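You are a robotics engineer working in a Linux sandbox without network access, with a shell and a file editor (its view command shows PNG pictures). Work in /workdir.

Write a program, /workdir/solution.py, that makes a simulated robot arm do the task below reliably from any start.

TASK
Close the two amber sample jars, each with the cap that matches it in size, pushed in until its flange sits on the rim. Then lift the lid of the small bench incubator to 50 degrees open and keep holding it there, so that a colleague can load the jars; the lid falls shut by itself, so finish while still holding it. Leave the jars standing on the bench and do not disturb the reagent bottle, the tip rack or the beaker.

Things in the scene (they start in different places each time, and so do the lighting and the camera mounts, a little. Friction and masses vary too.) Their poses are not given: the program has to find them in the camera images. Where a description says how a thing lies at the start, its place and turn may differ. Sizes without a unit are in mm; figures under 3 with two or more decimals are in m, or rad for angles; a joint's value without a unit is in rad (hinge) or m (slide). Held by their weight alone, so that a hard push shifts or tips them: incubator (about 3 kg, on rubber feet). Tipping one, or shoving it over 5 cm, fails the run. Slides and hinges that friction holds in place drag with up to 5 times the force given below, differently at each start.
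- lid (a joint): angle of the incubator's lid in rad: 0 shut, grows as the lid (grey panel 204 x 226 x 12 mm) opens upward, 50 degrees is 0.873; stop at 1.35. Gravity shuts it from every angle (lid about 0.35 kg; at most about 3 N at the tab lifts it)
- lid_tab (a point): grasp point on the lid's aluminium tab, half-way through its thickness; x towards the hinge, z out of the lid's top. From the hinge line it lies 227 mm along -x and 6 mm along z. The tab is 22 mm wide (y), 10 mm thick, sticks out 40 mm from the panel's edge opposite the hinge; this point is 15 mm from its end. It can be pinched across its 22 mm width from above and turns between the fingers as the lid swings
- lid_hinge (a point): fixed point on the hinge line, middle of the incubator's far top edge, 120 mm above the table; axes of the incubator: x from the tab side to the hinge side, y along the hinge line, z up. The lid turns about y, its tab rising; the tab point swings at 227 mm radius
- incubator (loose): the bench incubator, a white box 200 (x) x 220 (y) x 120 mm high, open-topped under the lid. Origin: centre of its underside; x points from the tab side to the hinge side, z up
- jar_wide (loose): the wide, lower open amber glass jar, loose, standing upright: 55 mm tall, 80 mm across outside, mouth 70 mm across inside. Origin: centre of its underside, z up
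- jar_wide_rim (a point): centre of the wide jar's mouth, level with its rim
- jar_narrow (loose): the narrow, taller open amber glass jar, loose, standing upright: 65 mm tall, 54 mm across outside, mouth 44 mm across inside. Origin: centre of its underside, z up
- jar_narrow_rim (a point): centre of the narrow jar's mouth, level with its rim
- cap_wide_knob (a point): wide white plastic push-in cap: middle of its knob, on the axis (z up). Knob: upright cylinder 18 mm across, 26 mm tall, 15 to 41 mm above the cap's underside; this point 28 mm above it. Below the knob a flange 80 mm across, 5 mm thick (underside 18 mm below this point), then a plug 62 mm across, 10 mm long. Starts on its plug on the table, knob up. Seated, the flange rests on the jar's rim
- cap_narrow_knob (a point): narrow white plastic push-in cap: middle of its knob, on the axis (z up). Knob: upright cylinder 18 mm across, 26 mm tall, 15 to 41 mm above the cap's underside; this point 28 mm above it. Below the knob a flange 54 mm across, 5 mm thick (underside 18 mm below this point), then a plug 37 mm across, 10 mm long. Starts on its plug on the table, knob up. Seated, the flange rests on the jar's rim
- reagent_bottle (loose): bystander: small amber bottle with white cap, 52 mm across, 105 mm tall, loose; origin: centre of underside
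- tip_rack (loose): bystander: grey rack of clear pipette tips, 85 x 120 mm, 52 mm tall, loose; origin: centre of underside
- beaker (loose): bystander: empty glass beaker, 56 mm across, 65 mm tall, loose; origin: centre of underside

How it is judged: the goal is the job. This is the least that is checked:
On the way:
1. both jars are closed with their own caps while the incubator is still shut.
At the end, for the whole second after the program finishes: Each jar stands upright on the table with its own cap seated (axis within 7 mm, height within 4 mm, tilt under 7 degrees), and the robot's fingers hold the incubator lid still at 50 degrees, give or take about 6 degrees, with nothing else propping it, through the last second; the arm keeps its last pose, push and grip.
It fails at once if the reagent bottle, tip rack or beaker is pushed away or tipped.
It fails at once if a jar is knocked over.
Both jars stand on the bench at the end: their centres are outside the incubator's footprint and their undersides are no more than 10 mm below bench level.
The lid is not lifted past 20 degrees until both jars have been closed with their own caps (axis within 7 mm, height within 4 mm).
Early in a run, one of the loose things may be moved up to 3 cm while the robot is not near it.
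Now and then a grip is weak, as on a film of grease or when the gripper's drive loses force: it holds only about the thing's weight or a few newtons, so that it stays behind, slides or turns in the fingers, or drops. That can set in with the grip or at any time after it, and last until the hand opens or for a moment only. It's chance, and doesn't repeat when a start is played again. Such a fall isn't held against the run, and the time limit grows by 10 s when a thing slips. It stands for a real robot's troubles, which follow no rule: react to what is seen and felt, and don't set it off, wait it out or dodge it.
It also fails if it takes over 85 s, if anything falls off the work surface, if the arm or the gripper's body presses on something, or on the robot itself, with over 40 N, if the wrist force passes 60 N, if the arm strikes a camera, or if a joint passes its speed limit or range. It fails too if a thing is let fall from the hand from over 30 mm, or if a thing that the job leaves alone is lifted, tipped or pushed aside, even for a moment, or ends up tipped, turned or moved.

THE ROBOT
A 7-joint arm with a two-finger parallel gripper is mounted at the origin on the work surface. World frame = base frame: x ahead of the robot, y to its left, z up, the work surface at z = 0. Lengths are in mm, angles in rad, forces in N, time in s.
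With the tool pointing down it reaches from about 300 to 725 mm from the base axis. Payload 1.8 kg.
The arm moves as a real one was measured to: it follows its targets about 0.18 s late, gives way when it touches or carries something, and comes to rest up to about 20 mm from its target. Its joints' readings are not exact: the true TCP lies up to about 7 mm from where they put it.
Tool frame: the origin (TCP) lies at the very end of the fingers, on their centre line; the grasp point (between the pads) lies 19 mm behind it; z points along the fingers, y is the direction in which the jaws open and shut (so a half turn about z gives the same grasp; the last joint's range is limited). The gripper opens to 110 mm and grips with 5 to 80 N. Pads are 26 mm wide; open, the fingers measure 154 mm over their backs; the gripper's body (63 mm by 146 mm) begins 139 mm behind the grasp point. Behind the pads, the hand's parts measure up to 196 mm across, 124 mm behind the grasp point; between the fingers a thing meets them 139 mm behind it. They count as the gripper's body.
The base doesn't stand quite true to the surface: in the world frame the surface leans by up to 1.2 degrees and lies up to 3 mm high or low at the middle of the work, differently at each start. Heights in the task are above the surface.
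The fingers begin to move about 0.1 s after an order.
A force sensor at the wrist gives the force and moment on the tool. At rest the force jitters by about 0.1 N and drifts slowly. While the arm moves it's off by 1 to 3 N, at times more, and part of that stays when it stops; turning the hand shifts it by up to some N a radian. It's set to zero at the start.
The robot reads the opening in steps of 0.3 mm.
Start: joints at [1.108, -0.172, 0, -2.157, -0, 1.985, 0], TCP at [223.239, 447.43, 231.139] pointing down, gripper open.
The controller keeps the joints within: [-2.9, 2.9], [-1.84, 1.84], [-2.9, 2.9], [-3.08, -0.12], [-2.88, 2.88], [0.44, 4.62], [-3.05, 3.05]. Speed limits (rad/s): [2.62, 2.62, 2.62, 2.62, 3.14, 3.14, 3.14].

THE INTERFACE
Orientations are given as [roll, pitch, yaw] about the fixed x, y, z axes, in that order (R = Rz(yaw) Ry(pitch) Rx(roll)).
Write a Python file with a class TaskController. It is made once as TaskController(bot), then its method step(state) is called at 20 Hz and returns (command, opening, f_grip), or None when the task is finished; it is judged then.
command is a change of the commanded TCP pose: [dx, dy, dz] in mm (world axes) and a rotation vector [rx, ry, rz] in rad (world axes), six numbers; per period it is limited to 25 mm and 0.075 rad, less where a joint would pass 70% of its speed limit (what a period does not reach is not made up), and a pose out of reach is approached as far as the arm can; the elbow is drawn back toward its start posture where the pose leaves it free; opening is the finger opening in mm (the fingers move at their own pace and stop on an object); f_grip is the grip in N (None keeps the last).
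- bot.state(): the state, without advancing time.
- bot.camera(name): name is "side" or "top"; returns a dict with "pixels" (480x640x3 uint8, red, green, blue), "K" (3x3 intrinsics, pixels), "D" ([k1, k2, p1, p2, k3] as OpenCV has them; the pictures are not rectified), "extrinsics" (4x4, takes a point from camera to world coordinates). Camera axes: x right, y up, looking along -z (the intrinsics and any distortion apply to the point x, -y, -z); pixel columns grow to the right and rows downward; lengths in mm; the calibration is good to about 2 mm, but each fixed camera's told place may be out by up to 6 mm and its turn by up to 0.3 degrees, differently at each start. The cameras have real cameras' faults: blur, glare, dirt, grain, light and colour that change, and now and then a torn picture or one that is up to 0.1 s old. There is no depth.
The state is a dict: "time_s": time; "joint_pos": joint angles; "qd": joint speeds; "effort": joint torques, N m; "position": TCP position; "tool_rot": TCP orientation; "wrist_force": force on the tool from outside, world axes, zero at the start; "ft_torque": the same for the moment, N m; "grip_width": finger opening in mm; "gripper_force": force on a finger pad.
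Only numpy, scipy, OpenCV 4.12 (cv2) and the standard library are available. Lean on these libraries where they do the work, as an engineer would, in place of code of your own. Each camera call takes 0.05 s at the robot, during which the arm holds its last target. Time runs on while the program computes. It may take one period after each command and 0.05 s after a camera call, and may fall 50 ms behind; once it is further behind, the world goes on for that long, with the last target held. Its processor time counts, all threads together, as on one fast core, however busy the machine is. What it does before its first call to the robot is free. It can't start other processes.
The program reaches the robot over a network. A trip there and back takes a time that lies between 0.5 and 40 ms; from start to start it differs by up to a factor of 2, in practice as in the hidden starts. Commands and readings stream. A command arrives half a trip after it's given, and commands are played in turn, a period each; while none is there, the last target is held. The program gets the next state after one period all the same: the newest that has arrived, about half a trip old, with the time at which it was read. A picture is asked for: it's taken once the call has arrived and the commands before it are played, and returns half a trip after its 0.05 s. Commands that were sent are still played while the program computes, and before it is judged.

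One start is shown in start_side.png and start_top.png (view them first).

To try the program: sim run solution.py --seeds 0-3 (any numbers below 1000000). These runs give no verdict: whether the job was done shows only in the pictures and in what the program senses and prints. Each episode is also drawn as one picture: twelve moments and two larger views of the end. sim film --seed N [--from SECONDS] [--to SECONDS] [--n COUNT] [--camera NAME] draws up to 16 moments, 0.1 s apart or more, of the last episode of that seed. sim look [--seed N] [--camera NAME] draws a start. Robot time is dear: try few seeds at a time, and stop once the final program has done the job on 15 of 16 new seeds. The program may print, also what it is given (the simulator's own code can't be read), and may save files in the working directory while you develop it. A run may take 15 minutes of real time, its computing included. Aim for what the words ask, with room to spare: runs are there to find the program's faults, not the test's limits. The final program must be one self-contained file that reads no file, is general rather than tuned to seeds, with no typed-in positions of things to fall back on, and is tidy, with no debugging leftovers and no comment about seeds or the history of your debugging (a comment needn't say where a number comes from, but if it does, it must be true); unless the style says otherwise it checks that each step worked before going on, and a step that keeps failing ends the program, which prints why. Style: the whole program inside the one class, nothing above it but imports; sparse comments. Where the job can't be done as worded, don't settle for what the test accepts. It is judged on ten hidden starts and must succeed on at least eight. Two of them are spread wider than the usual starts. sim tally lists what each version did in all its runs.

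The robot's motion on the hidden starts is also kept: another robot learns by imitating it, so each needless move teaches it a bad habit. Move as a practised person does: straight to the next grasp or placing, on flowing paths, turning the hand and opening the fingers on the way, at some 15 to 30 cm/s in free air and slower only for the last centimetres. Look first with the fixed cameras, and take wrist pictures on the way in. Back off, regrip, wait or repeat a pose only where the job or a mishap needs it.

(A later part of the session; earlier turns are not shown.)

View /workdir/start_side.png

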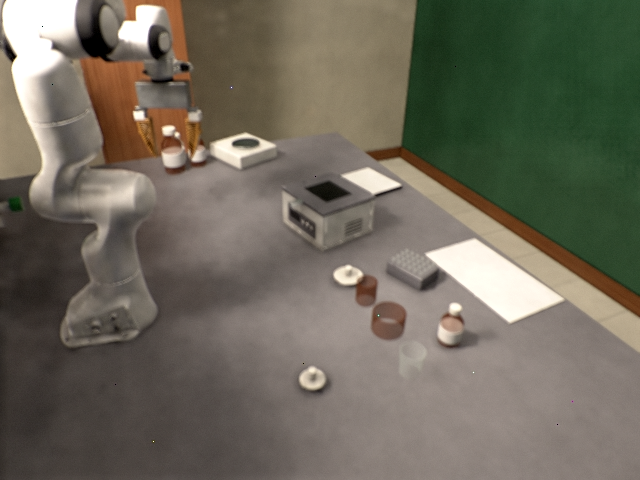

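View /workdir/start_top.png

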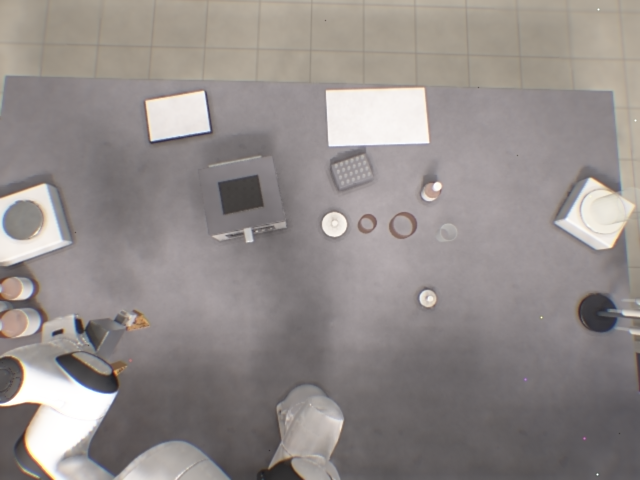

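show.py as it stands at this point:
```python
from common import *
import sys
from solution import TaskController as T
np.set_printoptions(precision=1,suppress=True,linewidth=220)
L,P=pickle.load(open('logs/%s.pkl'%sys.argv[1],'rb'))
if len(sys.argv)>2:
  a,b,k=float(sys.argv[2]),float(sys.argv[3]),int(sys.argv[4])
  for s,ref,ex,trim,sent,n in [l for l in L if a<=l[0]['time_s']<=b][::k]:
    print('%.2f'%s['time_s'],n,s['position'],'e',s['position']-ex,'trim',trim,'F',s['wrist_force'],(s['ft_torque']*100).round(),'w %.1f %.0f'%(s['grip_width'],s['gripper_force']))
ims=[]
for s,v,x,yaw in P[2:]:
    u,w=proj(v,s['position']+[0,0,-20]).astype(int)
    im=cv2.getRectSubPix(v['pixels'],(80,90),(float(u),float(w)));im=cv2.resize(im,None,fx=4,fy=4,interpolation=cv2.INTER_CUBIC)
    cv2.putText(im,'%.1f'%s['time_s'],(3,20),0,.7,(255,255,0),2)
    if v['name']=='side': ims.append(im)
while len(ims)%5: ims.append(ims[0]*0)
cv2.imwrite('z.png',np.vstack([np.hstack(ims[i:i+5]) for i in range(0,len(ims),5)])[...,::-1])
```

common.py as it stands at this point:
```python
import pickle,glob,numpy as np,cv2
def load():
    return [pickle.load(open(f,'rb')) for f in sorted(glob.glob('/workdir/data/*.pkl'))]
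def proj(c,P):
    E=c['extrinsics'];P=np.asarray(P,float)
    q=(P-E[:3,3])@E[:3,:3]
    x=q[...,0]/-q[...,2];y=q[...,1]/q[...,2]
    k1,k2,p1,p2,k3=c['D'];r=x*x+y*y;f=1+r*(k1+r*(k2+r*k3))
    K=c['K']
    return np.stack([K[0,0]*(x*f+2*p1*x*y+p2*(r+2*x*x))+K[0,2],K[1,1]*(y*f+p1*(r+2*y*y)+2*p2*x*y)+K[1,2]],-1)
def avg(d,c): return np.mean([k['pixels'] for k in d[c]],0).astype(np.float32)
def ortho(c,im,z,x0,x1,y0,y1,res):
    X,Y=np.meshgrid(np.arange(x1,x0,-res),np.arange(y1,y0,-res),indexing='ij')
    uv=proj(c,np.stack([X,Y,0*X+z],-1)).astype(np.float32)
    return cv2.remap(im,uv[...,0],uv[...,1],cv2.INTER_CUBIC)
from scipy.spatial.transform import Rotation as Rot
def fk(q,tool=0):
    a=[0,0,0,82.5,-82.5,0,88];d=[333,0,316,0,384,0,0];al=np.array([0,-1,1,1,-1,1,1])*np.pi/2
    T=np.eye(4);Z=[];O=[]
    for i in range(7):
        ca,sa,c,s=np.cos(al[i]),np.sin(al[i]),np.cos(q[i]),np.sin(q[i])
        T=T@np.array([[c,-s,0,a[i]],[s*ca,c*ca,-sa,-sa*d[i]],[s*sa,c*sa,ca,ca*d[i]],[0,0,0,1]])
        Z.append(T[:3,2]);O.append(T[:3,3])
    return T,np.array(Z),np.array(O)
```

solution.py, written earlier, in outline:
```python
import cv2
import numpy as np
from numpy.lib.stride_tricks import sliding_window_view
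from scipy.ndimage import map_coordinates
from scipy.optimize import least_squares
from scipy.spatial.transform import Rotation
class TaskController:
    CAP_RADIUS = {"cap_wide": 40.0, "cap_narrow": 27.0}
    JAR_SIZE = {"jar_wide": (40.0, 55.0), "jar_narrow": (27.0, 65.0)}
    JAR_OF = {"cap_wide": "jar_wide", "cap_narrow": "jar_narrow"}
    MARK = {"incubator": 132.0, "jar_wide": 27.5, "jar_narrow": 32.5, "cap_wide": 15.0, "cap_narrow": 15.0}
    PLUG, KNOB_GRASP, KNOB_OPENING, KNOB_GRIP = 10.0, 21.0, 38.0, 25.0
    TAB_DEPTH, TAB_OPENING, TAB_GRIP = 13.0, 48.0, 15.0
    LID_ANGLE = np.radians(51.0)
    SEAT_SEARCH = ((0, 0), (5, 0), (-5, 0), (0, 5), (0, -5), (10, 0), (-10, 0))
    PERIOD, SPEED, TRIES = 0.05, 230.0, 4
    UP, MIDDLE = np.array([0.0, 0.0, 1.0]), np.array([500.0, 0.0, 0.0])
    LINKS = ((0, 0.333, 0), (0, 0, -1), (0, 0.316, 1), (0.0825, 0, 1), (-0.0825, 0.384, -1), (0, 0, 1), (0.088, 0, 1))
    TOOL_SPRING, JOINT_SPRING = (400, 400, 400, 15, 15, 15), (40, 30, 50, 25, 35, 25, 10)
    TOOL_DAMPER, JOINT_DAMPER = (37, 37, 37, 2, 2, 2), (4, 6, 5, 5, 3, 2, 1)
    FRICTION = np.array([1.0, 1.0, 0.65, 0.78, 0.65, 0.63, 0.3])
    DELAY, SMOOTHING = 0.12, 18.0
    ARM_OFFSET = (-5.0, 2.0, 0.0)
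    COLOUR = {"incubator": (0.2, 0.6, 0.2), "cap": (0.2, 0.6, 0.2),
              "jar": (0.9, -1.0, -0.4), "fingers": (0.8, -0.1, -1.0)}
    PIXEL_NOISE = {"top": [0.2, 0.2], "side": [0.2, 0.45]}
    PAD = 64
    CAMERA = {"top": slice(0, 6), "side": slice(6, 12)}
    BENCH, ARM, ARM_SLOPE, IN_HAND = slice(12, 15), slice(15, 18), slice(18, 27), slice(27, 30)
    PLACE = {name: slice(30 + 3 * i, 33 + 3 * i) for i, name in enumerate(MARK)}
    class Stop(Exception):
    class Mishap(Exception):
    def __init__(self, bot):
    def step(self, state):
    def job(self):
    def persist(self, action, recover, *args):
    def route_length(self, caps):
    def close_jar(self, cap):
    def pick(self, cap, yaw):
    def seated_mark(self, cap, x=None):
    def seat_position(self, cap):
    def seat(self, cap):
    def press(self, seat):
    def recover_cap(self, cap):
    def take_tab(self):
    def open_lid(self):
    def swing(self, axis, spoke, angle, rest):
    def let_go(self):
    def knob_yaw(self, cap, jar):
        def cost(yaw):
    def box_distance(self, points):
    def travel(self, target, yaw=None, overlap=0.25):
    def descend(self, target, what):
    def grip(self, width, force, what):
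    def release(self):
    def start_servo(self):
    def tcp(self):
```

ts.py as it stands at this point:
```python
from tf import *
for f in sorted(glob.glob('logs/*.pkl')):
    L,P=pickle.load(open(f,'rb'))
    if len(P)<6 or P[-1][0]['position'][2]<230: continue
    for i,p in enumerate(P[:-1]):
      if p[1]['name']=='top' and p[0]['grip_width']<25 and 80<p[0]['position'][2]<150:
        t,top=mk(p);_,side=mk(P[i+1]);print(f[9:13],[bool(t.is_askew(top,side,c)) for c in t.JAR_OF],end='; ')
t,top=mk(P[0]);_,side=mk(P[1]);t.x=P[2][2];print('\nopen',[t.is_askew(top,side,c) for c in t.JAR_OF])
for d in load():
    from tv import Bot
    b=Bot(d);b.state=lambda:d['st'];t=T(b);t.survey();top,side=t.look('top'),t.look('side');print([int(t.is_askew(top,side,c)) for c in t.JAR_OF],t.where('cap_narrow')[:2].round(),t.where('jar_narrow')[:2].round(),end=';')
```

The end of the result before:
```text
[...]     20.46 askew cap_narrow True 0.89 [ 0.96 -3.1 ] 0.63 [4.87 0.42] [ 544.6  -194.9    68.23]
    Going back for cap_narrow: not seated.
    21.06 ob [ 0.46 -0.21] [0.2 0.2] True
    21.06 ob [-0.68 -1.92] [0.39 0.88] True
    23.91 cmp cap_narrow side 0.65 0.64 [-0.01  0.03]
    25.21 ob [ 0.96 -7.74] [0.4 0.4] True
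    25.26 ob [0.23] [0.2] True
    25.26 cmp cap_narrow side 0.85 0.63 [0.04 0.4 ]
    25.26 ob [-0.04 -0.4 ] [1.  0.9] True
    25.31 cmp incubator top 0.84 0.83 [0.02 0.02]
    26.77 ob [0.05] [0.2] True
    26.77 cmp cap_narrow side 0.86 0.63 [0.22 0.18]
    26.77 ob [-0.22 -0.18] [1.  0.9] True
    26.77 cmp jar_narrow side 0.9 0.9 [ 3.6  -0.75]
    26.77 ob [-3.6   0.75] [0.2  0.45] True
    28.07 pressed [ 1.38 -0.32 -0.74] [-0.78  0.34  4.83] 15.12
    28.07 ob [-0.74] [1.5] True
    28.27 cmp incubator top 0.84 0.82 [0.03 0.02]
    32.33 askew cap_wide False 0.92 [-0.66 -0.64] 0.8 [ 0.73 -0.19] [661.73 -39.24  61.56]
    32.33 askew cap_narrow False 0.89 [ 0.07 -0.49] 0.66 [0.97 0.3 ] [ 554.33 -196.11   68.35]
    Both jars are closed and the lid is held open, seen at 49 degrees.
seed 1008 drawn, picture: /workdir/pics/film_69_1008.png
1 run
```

```bash
cd /workdir && python3 show.py 22324658 8.7 11.0 2; ls *.py; ls logs | wc -l; sim film --seed 1008 --from 8.8 --to 11.0 --n 12 --camera side
```

View /workdir/z.png

```text
8.73 close_jar.settle [ 544.8 -197.9   96.7] e [-0.9  0.2 -2.1] trim [ 1.2 -4.2  3.4] F [ 0.2  0.6 -0.8] [-1. -1. -0.] w 15.1 25
8.89 close_jar.seat.press.press [ 545.5 -198.4   96.7] e [-0.2 -0.3 -0.1] trim [ 1.2 -4.2  3.4] F [ 0.1  0.  -0.6] [-5.  0. -1.] w 15.1 25
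8.99 close_jar.seat.press.press [ 545.5 -199.    96.7] e [-0.3 -0.9  0.4] trim [ 1.2 -4.1  3.4] F [ 0.2 -0.3 -0.3] [-6.  0. -2.] w 15.1 25
9.09 close_jar.seat.press.press [ 545.7 -199.2   96. ] e [-0.5 -1.3  1. ] trim [ 1.3 -3.9  3.4] F [ 0.   0.6 -0.2] [-6.  1. -0.] w 15.1 25
9.19 close_jar.seat.press.press [ 546.1 -198.8   93.6] e [-0.5 -1.   1.2] trim [ 1.4 -3.8  3.4] F [-0.4 -0.4  0.2] [-4.  1.  1.] w 15.1 25
9.29 close_jar.seat.press.press [ 546.5 -198.2   89.5] e [-0.5 -0.5  1. ] trim [ 1.4 -3.7  3.4] F [0.2 0.7 0.2] [-3.  0. -1.] w 15.1 25
9.39 close_jar.seat.press.press [ 546.6 -197.8   84.3] e [-0.5 -0.2  0.5] trim [ 1.5 -3.7  3.4] F [-0.1  0.7 -0.4] [-3.  1.  1.] w 15.1 25
9.49 close_jar.seat.press.press [ 546.6 -197.8   78.9] e [-0.7 -0.2  0.1] trim [ 1.6 -3.7  3.4] F [ 0.1  0.2 -0. ] [-4.  1.  1.] w 15.1 25
9.59 close_jar.seat.press.press [ 546.5 -197.9   74.3] e [-0.7 -0.3 -0.2] trim [ 1.6 -3.6  3.4] F [ 0.7  0.  -0.1] [-3.  1.  1.] w 15.1 25
9.69 close_jar.seat.press.press [ 547.8 -198.5   73.9] e [ 0.5 -0.8  2.7] trim [ 1.6 -3.6  3.4] F [-0.3  0.4  2.4] [-1.  7.  2.] w 15.1 25
9.79 close_jar.seat.press.press [ 548.2 -198.6   73.8] e [ 0.9 -1.   4.8] trim [ 1.5 -3.4  3.4] F [-0.6  0.3  2.8] [-4. 15. -1.] w 15.1 25
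9.89 close_jar.seat.press.press [ 548.6 -198.7   73.7] e [ 1.3 -1.1  6.5] trim [ 1.4 -3.3  3.4] F [-0.8  0.   4.1] [-1. 21. -0.] w 15.1 25
9.99 close_jar.release [ 548.8 -198.7   73.7] e [ 1.5 -1.1  7.8] trim [ 1.3 -3.3  3.4] F [-1.2  0.2  5.4] [ 2. 33.  1.] w 15.1 25
10.09 close_jar.release [ 548.9 -198.7   73.7] e [ 1.6 -1.1  8.2] trim [ 1.3 -3.3  3.4] F [-1.1  0.1  5.2] [ 1. 31.  1.] w 15.1 25
10.19 close_jar.pick.travel.play [ 549.1 -198.9   73.9] e [ 1.3 -0.9  5.8] trim [ 1.1 -3.1  2.6] F [ 0.  -0.2  0.5] [-9. -6.  1.] w 33.3 0
10.29 close_jar.pick.travel.play [ 549.7 -199.2   74.9] e [ 1.4 -0.7  2.9] trim [ 1.  -3.   2.1] F [0.3 0.2 0.7] [-5. -0.  0.] w 37.3 0
10.39 close_jar.pick.travel.play [ 549.3 -198.9   76.2] e [ 0.7 -0.3 -1.9] trim [ 0.9 -3.   2.2] F [-0.   0.7 -0.8] [-4.  3.  0.] w 38.1 0
10.49 close_jar.pick.travel.play [ 548.9 -198.4   83.2] e [ 0.2  0.3 -5. ] trim [ 0.8 -3.   2.7] F [-0.4  1.1 -0.6] [-4.  4.  1.] w 38.1 0
10.59 close_jar.pick.travel.play [ 549.6 -198.2   97.1] e [ 1.   0.5 -3.9] trim [ 0.7 -3.1  3.3] F [0.4 1.  0.4] [-3.  1. -0.] w 38.1 0
10.69 close_jar.pick.travel.play [ 549.5 -198.6  113.5] e [3.1 0.  0.2] trim [ 0.4 -3.1  3.4] F [1.1 1.  2.5] [ -2. -15.   1.] w 38.1 0
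10.79 close_jar.pick.travel.play [ 544.1 -199.8  125.7] e [ 4.8 -1.3  4.1] trim [-0.1 -3.   3. ] F [1.7 0.9 3.1] [ -4. -19.   1.] w 38.1 0
10.89 close_jar.pick.travel.play [ 529.5 -200.3  129.7] e [ 3.1 -2.1  4.3] trim [-0.6 -2.7  2.4] F [1.4 0.1 1. ] [ -8. -18.  -1.] w 38.1 0
10.99 close_jar.pick.travel.play [ 508.  -199.6  128.5] e [-0.2 -1.8  1.8] trim [-0.6 -2.5  2.1] F [ 0.8  0.5 -1.6] [-6. -4.  0.] w 38.1 0
allp.py
cap.py
common.py
dbg.py
dbg_tail.py
dyn.py
ed.py
ends.py
ft.py
ft_tail.py
inj1.py
inj2.py
inj_tail.py
ov.py
show.py
solution.py
surr.py
sysid.py
sysid2.py
sysid3.py
sysid4.py
tb.py
tc.py
tf.py
ti.py
tl.py
ts.py
tv.py
tv2.py
vis.py
zj.py
28
picture: /workdir/pics/part_4_1008.png
```

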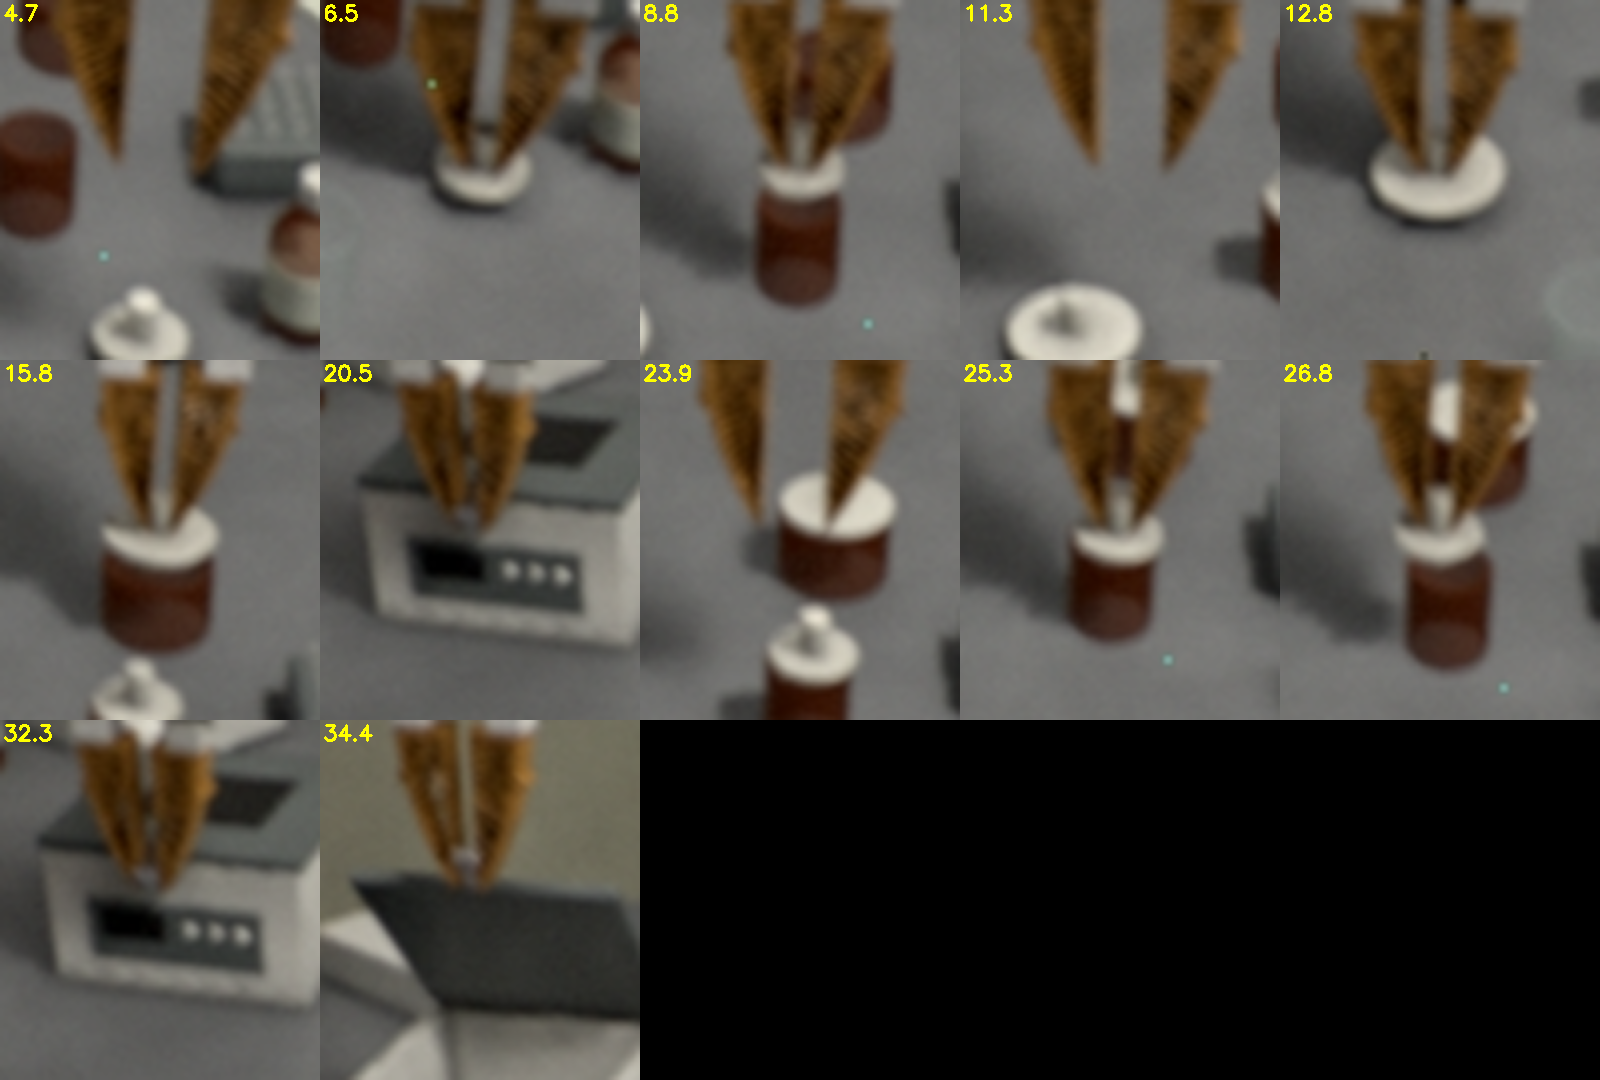

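```bash
cd /workdir && cat > t1.py <<'E'
from common import *
from solution import TaskController as T
np.set_printoptions(precision=2,suppress=True,linewidth=220)
def mk(rec):
    s,v,x,yaw=rec
    class B:
        def camera(b,n): return v
        def state(b): return s
    t=T(B()); t.x=x.copy(); t.box_yaw=yaw; t.holding=None
    return t,t.look(v['name'])
if __name__=='__main__':
  L,P=pickle.load(open('logs/22324658.pkl','rb'))
  for rec in P[2:14]:
    t,v=mk(rec)
    m=t.where('jar_narrow');sc,px=t.spot(v,'jar_narrow',m,6)
    m2=t.seated_mark('cap_narrow');s2,p2=t.spot(v,'cap_narrow',m2,6)
    print(round(t.state['time_s'],1),v['name'],round(sc,2),px-t.project(v,m),round(s2,2),p2-t.project(v,m2),t.tcp,t.state['tool_rot'][2])
  print([ (n,t.where(n)) for n in t.MARK])
E
python3 t1.py; python3 show.py 22324658 11.0 14.6 2
```

```text
4.7 side 0.87 [-0.02 -0.2 ] 0.35 [ 5.11 -8.05] [ 530.81 -355.5   155.62] 0.9978392311163391
4.8 top 0.89 [ 0.02 -0.  ] 0.25 [5.64 5.77] [ 531.96 -359.09  155.04] 0.9975133633040025
6.5 side 0.84 [-0.19 -0.16] 0.18 [7.84 5.7 ] [ 546.83 -340.22   17.72] 0.9989088171696145
6.6 top 0.6 [-0.07 -0.1 ] 0.34 [1.22 3.14] [ 546.84 -340.22   17.75] 0.9988448738160185
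8.8 side 0.66 [-0.09 -0.2 ] 0.57 [ 0.82 -6.34] [ 545.44 -198.07   96.62] 1.000647914704376
11.3 side 0.47 [ 3.14 -1.38] 0.65 [4.8 0.5] [ 429.94 -194.22  127.29] 1.0705739722986272
12.8 side 0.47 [ 3.15 -1.46] 0.65 [4.8  0.43] [ 400.09 -195.43   18.2 ] 1.096505085940728
12.9 top 0.2 [ 0.73 -2.14] 0.89 [ 0.95 -3.11] [ 400.09 -195.44   18.2 ] 1.0964545709037805
15.8 side 0.49 [ 3.2  -1.25] 0.68 [4.91 0.49] [664.17 -41.48  89.81] 1.0958419445608305
16.8 top 0.15 [ 0.81 -2.21] 0.88 [ 1.07 -3.12] [666.08 -42.45  69.89] 1.096566238656476
20.4 top 0.17 [ 0.76 -2.2 ] 0.89 [ 0.96 -3.1 ] [391.22 294.66 116.54] 0.8945963456983166
20.5 side 0.46 [ 3.23 -1.34] 0.68 [4.89 0.41] [391.22 294.66 116.53] 0.8945269149380852
[('incubator', array([465.81, 393.32, 135.56])), ('jar_wide', array([662.11, -38.84,  29.1 ])), ('jar_narrow', array([ 545.14, -194.49,   30.73])), ('cap_wide', array([ 398.41, -191.27,   11.17])), ('cap_narrow', array([ 540.95, -334.31,   11.64]))]
11.04 close_jar.pick.travel.play [ 496.5 -199.   127.5] e [-1.1 -1.5  0.6] trim [-0.6 -2.4  2.1] F [ 0.3 -1.  -2. ] [-9. -2. -1.] w 38.1 0
11.14 close_jar.pick.travel.play [ 472.8 -197.2  126.2] e [-2.2 -0.2 -0.8] trim [-0.3 -2.3  2.2] F [ 0.9 -0.3  0.2] [-6.  3. -0.] w 38.1 0
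11.24 close_jar.pick.travel.play [ 449.9 -195.3  126.4] e [-2.4  1.1 -0.5] trim [-0.  -2.4  2.3] F [-1.1  0.1  1.3] [-3.  8. -0.] w 38.1 0
11.39 close_jar.pick.descend.play [ 421.6 -194.   127.6] e [-4.3  1.8  1.1] trim [ 0.4 -2.7  2.2] F [-1.2  1.5  0. ] [-5. 15. -0.] w 38.1 0
11.49 close_jar.pick.descend.play [ 409.9 -193.6  127.7] e [-6.4  2.   1.9] trim [ 1.2 -2.9  2. ] F [-0.7  0.9  0.9] [-3. 16.  1.] w 38.1 0
11.59 close_jar.pick.descend.play [ 404.5 -193.5  124.1] e [-2.3  1.9  2.7] trim [ 1.6 -3.1  1.6] F [-0.8  0.5  1.7] [-5. 13. -0.] w 38.1 0
11.69 close_jar.pick.descend.play [ 403.1 -193.4  114.7] e [0.7 1.8 3.1] trim [ 1.5 -3.3  1.3] F [-1.3 -0.1  1.6] [-2.  5. -0.] w 38.1 0
11.79 close_jar.pick.descend [ 402.4 -193.9   99.2] e [1.6 1.3 1.9] trim [ 1.4 -3.5  1. ] F [0.2 0.1 1. ] [-2.  1.  1.] w 38.1 0
11.89 close_jar.pick.descend [ 401.1 -194.8   79.5] e [ 0.9  0.4 -0.5] trim [ 1.2 -3.6  1. ] F [ 0.7  1.  -0.8] [-5.  1.  0.] w 38.1 0
11.99 close_jar.pick.descend [ 399.3 -195.2   60. ] e [-0.7  0.  -2.4] trim [ 1.3 -3.6  1.2] F [-0.5 -0.4  0.8] [-5.  2. -1.] w 38.1 0
12.09 close_jar.pick.descend [ 398.1 -195.2   43.6] e [-1.8 -0.  -2.9] trim [ 1.5 -3.6  1.6] F [ 0.6  0.3 -0. ] [-5.  3. -1.] w 38.1 0
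12.19 close_jar.pick.descend [ 397.8 -195.3   32.3] e [-2.1 -0.1 -2.2] trim [ 1.7 -3.6  1.9] F [-0.   1.1 -1.1] [-3.  3. -0.] w 38.1 0
12.29 close_jar.pick.descend [ 398.4 -195.8   26.5] e [-1.5 -0.6 -0.4] trim [ 1.9 -3.5  2. ] F [ 0.5  0.5 -0.5] [-2. -0.  0.] w 38.1 0
12.39 close_jar.pick.descend [ 399.3 -196.3   23.5] e [-0.5 -1.1  1.4] trim [ 2.  -3.4  1.8] F [ 0.   0.5 -0. ] [-4. -1. -1.] w 38.1 0
12.49 close_jar.pick.grip [ 399.8 -196.4   21.1] e [-0.1 -1.2  1.8] trim [ 2.  -3.3  1.7] F [-0.1  0.3  0.6] [-4. -0.  1.] w 38.1 0
12.59 close_jar.pick.grip [ 399.9 -195.7   19.2] e [ 0.  -0.6  1.1] trim [ 2.  -3.3  1.7] F [ 0.   0.6 -0.5] [-3.  0.  0.] w 38.1 0
12.69 close_jar.pick.grip [ 399.7 -195.2   18.1] e [-0.2 -0.   0.4] trim [ 2.  -3.3  1.7] F [-1.3  1.1  5. ] [14. 40.  0.] w 15.1 25
12.89 close_jar.travel.play [ 400.1 -195.4   18.2] e [ 0.2 -0.3  0.7] trim [ 2.  -3.3  1.7] F [-0.3  0.6  1.5] [ 5.  8. -0.] w 15.1 25
12.99 close_jar.travel.play [ 400.1 -195.4   18.2] e [ 0.2 -0.3  0.6] trim [ 2.  -3.3  1.6] F [-0.3  0.7  1.4] [6. 8. 0.] w 15.1 25
13.09 close_jar.travel.play [ 400.3 -195.6   18.6] e [ 0.4 -0.4 -1.1] trim [ 1.9 -3.2  1.7] F [-0.1  0.3 -1.5] [ 0.  5. -0.] w 15.1 25
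13.19 close_jar.travel.play [ 399.8 -195.4   22.6] e [-0.1 -0.2 -3.9] trim [ 1.9 -3.2  2.1] F [ 0.2 -0.1 -2.3] [-4.  3. -0.] w 15.1 25
13.29 close_jar.travel.play [ 399.6 -194.9   34.5] e [-0.2  0.3 -4.6] trim [ 2.  -3.2  2.6] F [-0.4  0.1 -2.7] [-4.  4.  3.] w 15.1 25
13.39 close_jar.travel.play [ 401.4 -195.    53.9] e [ 1.5  0.2 -2.5] trim [ 1.8 -3.3  3. ] F [ 0.1 -0.2 -1. ] [-6. -1.  0.] w 15.1 25
13.49 close_jar.travel.play [ 403.3 -195.1   77.3] e [3.4 0.1 0.7] trim [ 1.5 -3.3  3. ] F [-1.4  0.3 -1.4] [-6. -3. -1.] w 15.1 25
13.59 close_jar.travel.play [ 404.  -194.9  100.5] e [3.6 0.  2.8] trim [ 1.  -3.3  2.7] F [-1.2  0.9  0.3] [-8.  3. -0.] w 15.1 25
13.69 close_jar.travel.play [ 404.8 -193.7  119.9] e [ 1.8 -0.3  3.1] trim [ 0.8 -3.2  2.4] F [-2.  -0.3  2. ] [-12.  12.   0.] w 15.1 25
13.79 close_jar.travel.play [ 408.7 -190.6  133.9] e [-0.5 -0.7  2. ] trim [ 0.8 -3.2  2.1] F [-0.9  0.6  1.2] [-10.  16.  -1.] w 15.1 25
13.89 close_jar.travel.play [ 417.2 -185.2  142.3] e [-2.1 -1.2  1.1] trim [ 1.  -3.   1.9] F [-0.6 -0.4  0.1] [-9. 15. -1.] w 15.1 25
13.99 close_jar.travel.play [ 430.6 -177.7  145.9] e [-2.9 -1.8  0.2] trim [ 1.3 -2.8  1.9] F [-1.3 -0.5 -0.1] [-10.  15.   1.] w 15.1 25
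14.09 close_jar.travel.play [ 448.8 -168.1  146.7] e [-2.3 -2.3 -0.8] trim [ 1.6 -2.6  1.9] F [-0.7 -0.9 -1. ] [-9. 12.  0.] w 15.1 25
14.19 close_jar.travel.play [ 470.5 -156.5  147.3] e [-1.1 -2.6 -1.2] trim [ 1.8 -2.3  2.1] F [-1.3  0.3 -1.7] [-8.  6.  1.] w 15.1 25
14.29 close_jar.travel.play [ 494.3 -143.   148.2] e [ 0.  -2.2 -0.9] trim [ 1.8 -2.   2.2] F [ 0.6 -0.3  0.1] [-7.  4.  1.] w 15.1 25
14.39 close_jar.travel.play [ 519.  -127.9  149.4] e [ 0.7 -0.9 -0.2] trim [ 1.7 -1.8  2.3] F [0.8 0.6 0.2] [-6. -0.  1.] w 15.1 25
14.49 close_jar.travel.play [ 543.6 -112.1  150.5] e [0.8 0.8 0.5] trim [ 1.6 -1.9  2.2] F [ 0.6  0.3 -0.4] [-3. -0. -0.] w 15.1 25
14.59 close_jar.travel.play [567.4 -97.6 151.2] e [0.5 1.4 0.8] trim [ 1.6 -2.   2.1] F [-0.4  0.6 -1.5] [-1. -3. -0.] w 15.1 25
```

```bash
cd /workdir && sim film --seed 1008 --from 9.6 --to 11.1 --n 16 --camera side; python3 -c "
import cv2,glob,os
f=max(glob.glob('pics/part_*_1008.png'),key=os.path.getmtime);a=cv2.imread(f);print(f,a.shape)"
```

```text
picture: /workdir/pics/part_5_1008.png
pics/part_5_1008.png (900, 1200, 3)
```

```bash
cd /workdir && python3 -c "
import cv2,numpy as np
a=cv2.imread('pics/part_5_1008.png')
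ims=[cv2.resize(a[r*225+105:r*225+160,c*300+160:c*300+210],None,fx=7,fy=5,interpolation=cv2.INTER_CUBIC) for r in range(4) for c in range(4)]
cv2.imwrite('z.png',np.vstack([np.hstack(ims[i:i+4]) for i in range(0,16,4)]))"
```

View /workdir/z.png

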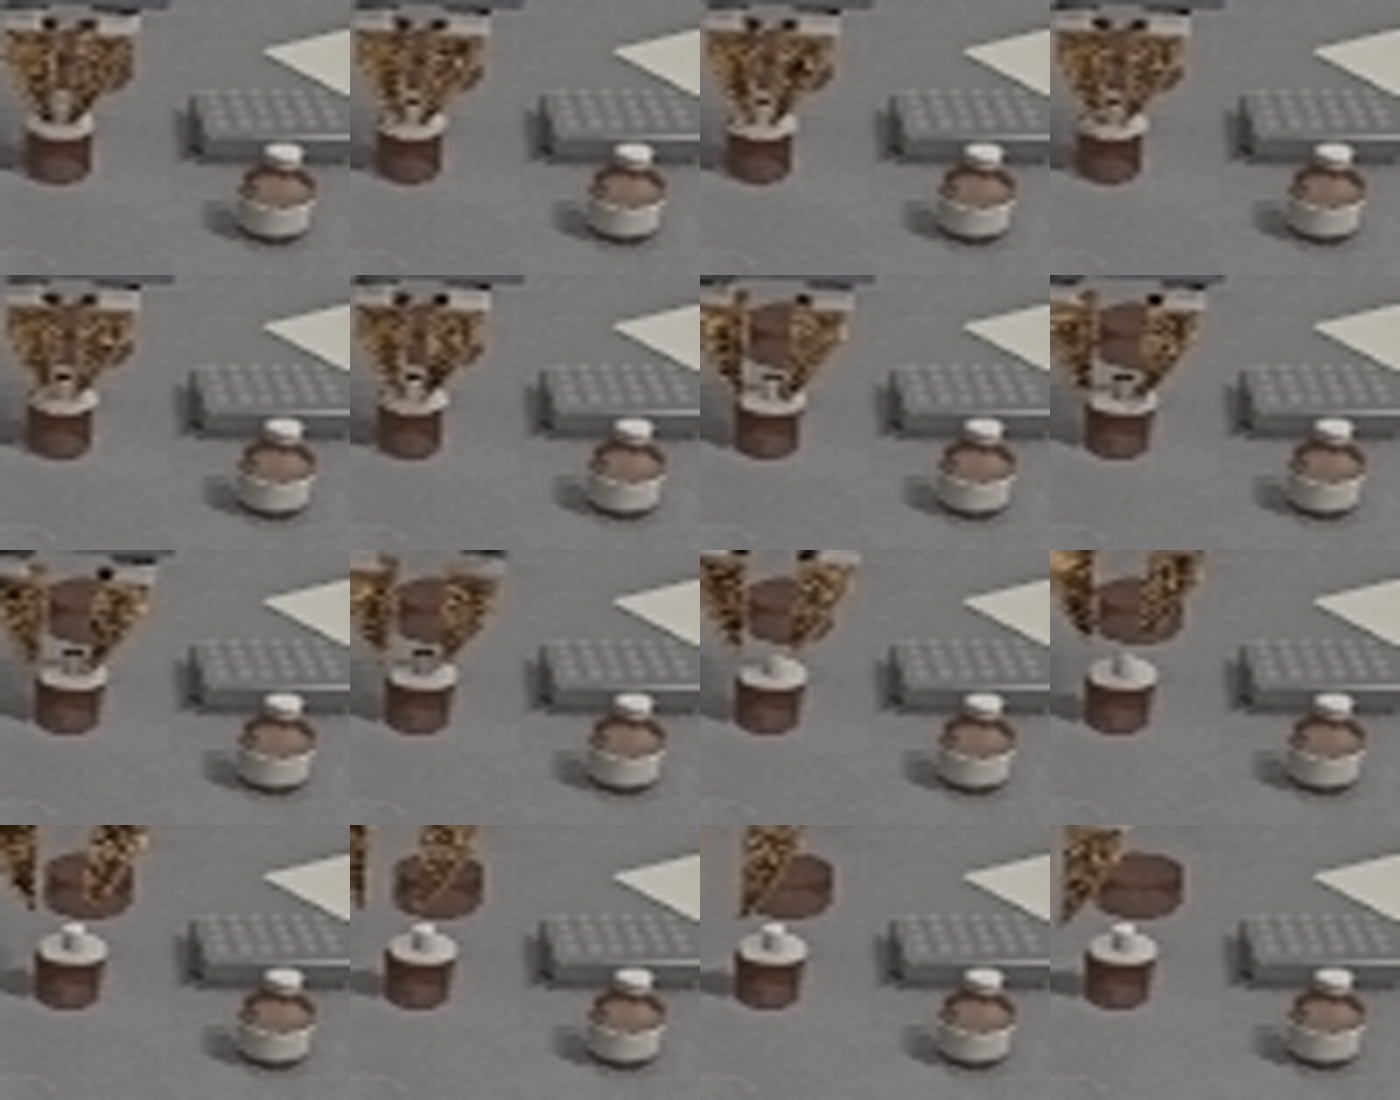

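```bash
cd /workdir && cat > t2.py <<'E'
from t1 import *
import glob,os
from scipy.optimize import least_squares
tiles=[]
for f in sorted(glob.glob('logs/*.pkl'),key=os.path.getmtime):
  try: L,P=pickle.load(open(f,'rb'))
  except Exception as e: continue
  if len(P[0])!=4 or len(P[0][2])!=45: continue
  for a,b in zip(P[2:],P[3:]):
    if a[1]['name']=='top' and b[1]['name']=='side' and b[0]['time_s']-a[0]['time_s']<.15 and 100<b[0]['position'][2]<135 and 14<b[0]['grip_width']<25:
      t,top=mk(a);t,side=mk(b)
      if np.linalg.norm(t.tcp-t.on_box(-128,113))>25: continue
      for cap,jar in t.JAR_OF.items():
        mark=t.seated_mark(cap); above,tp=t.spot(top,cap,mark,6)
        h=mark[2]-t.on_bench(mark,0.)[2]; at=t.on_bench(t.unproject(top,tp,h,mark),h); off=at-mark
        bs,sp=t.spot(side,cap,at,3)
        fit=least_squares(lambda p: np.r_[3*(t.project(top,p)-tp),t.project(side,p)-sp],mark,method='lm')
        jm=t.where(jar)+off; seen=t.edges(jar,jm-side['extrinsics'][:3,3])[0][:,2]<0.35*t.JAR_SIZE[jar][1]
        js,jp=t.spot(side,jar,jm,5,seen=seen)
        jat=t.on_bench(t.unproject(side,jp,t.MARK[jar],jm),t.MARK[jar]); d=(jat-jm)[:2]
        s=(jm-side['extrinsics'][:3,3])[:2];s/=np.linalg.norm(s)
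        print(len(tiles),f[5:13],'%.0f'%t.state['time_s'],cap[4:8],'top %.2f off %.1f | side %.2f h %.1f | jar %.2f lat %.1f depth %.1f'%(above,np.linalg.norm(off),bs,fit.x[2]-mark[2],js,d[0]*s[1]-d[1]*s[0],d@s))
        u,w=t.project(side,mark)-t.PAD
        im=cv2.resize(cv2.getRectSubPix(side['pixels'],(50,55),(float(u),float(w)+8)),None,fx=3,fy=3,interpolation=cv2.INTER_CUBIC)
        cv2.putText(im,str(len(tiles)),(2,14),0,.5,(255,255,0),1);tiles.append(im)
while len(tiles)%10: tiles.append(tiles[0]*0)
cv2.imwrite('z.png',np.vstack([np.hstack(tiles[i:i+10]) for i in range(0,len(tiles),10)])[...,::-1])
E
python3 t2.py
```

View /workdir/z.png

```text
Traceback (most recent call last):
  File "/workdir/t2.py", line 8, in <module>
    if len(P[0])!=4 or len(P[0][2])!=45: continue
           ~^^^
IndexError: list index out of range
```

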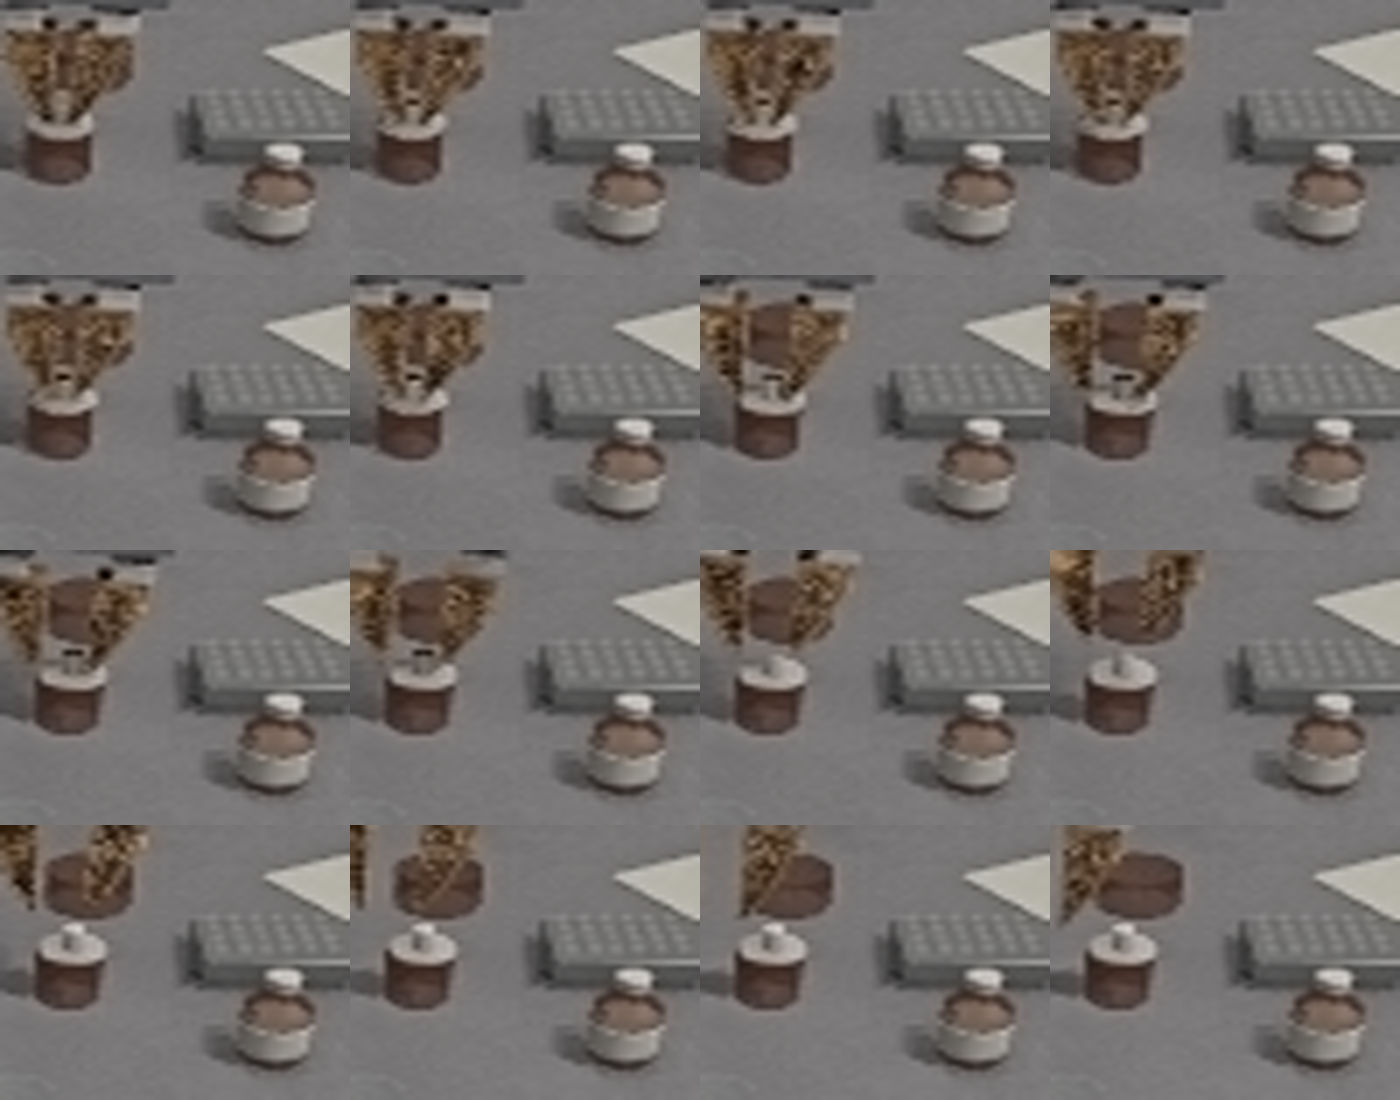

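```bash
cd /workdir && sed -i 's/if len(P\[0\])!=4/if not P or len(P[0])!=4/' t2.py && python3 t2.py
```

View /workdir/z.png

```text
0 20806860 20 wide top 0.83 off 2.5 | side 0.79 h -1.4 | jar 0.84 lat 0.1 depth 2.4
1 20806860 20 narr top 0.83 off 3.4 | side 0.67 h -2.0 | jar 0.84 lat -0.1 depth -0.6
2 20806822 19 wide top 0.91 off 1.3 | side 0.83 h -1.6 | jar 0.77 lat -0.2 depth 0.7
3 20806822 19 narr top 0.88 off 3.2 | side 0.53 h -1.0 | jar 0.83 lat -0.3 depth 0.7
4 20806903 22 wide top 0.93 off 0.3 | side 0.85 h -1.1 | jar 0.68 lat 0.5 depth 4.7
5 20806903 22 narr top 0.90 off 2.2 | side 0.62 h 0.0 | jar 0.81 lat -2.4 depth 2.6
6 20806927 23 wide top 0.93 off 0.8 | side 0.84 h -2.0 | jar 0.75 lat 0.6 depth 1.7
7 20806927 23 narr top 0.90 off 1.9 | side 0.77 h -1.3 | jar 0.78 lat 1.1 depth 3.8
8 21031043 26 wide top 0.90 off 0.8 | side 0.81 h -1.5 | jar 0.75 lat 1.1 depth 2.5
9 21031043 26 narr top 0.88 off 1.9 | side 0.62 h -2.6 | jar 0.84 lat 1.2 depth 3.8
10 21200499 20 wide top 0.90 off 5.1 | side 0.81 h -2.2 | jar 0.70 lat -0.6 depth 5.3
11 21200499 20 narr top 0.88 off 4.5 | side 0.54 h 3.4 | jar 0.87 lat -0.2 depth -3.7
12 21200499 30 wide top 0.90 off 5.1 | side 0.81 h -2.4 | jar 0.69 lat -0.7 depth 5.1
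13 21200499 30 narr top 0.88 off 0.4 | side 0.56 h -3.8 | jar 0.85 lat -0.6 depth 0.5
14 21311479 21 wide top 0.92 off 8.6 | side 0.60 h 1.7 | jar 0.84 lat -1.6 depth -6.6
15 21311479 21 narr top 0.85 off 4.5 | side 0.78 h -2.0 | jar 0.76 lat -0.4 depth 5.1
16 21412011 19 wide top 0.83 off 1.4 | side 0.74 h -2.1 | jar 0.70 lat -1.2 depth 4.1
17 21412011 19 narr top 0.82 off 2.2 | side 0.61 h -1.5 | jar 0.84 lat -0.3 depth 0.5
18 21411994 19 wide top 0.87 off 1.5 | side 0.83 h -1.4 | jar 0.80 lat -1.0 depth 0.6
19 21411994 19 narr top 0.85 off 2.5 | side 0.72 h -0.1 | jar 0.83 lat -1.9 depth 0.8
20 21411676 20 wide top 0.82 off 1.1 | side 0.82 h -1.7 | jar 0.82 lat -0.3 depth -0.7
21 21411676 20 narr top 0.83 off 1.7 | side 0.81 h -1.8 | jar 0.84 lat -0.6 depth 0.4
22 21412144 20 wide top 0.90 off 3.2 | side 0.85 h -0.9 | jar 0.80 lat -0.8 depth 1.1
23 21412144 20 narr top 0.84 off 3.4 | side 0.64 h -0.8 | jar 0.83 lat -1.6 depth 0.1
24 21479445 20 wide top 0.91 off 0.2 | side 0.78 h -1.3 | jar 0.81 lat 0.0 depth 2.2
25 21479445 20 narr top 0.89 off 2.6 | side 0.74 h -2.3 | jar 0.83 lat 1.2 depth -1.0
26 21474070 21 wide top 0.83 off 2.4 | side 0.87 h -0.8 | jar 0.75 lat -0.6 depth 1.1
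27 21474070 21 narr top 0.80 off 2.6 | side 0.66 h -1.9 | jar 0.78 lat -0.1 depth -0.1
28 21473813 21 wide top 0.90 off 1.5 | side 0.63 h -3.6 | jar 0.66 lat 0.7 depth 3.2
29 21473813 21 narr top 0.89 off 2.7 | side 0.67 h -4.3 | jar 0.46 lat 2.8 depth 3.6
30 21475270 32 wide top 0.90 off 2.5 | side 0.70 h -0.9 | jar 0.64 lat -1.0 depth 0.6
31 21475270 32 narr top 0.86 off 4.1 | side 0.42 h -1.5 | jar 0.53 lat 0.7 depth -1.4
32 21906208 22 wide top 0.92 off 2.8 | side 0.76 h 1.0 | jar 0.59 lat 0.2 depth 0.4
33 21906208 22 narr top 0.91 off 1.0 | side 0.63 h -0.8 | jar 0.64 lat 0.1 depth 0.2
34 22265896 20 wide top 0.93 off 2.1 | side 0.85 h -1.6 | jar 0.82 lat -1.7 depth 2.4
35 22265896 20 narr top 0.88 off 7.0 | side 0.72 h -1.3 | jar 0.83 lat 0.1 depth 4.4
36 22265896 34 wide top 0.93 off 2.1 | side 0.85 h -1.7 | jar 0.83 lat -1.7 depth 2.4
37 22265896 34 narr top 0.90 off 5.1 | side 0.75 h -1.3 | jar 0.81 lat 0.1 depth 5.0
38 22324658 20 wide top 0.92 off 2.9 | side 0.82 h -1.1 | jar 0.85 lat 0.1 depth 0.9
39 22324658 20 narr top 0.89 off 10.2 | side 0.68 h -1.5 | jar 0.87 lat -1.6 depth 2.0
40 22324658 32 wide top 0.92 off 2.9 | side 0.82 h -1.0 | jar 0.85 lat -0.1 depth 1.3
41 22324658 32 narr top 0.89 off 1.6 | side 0.65 h -1.1 | jar 0.89 lat -0.4 depth 0.4
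```

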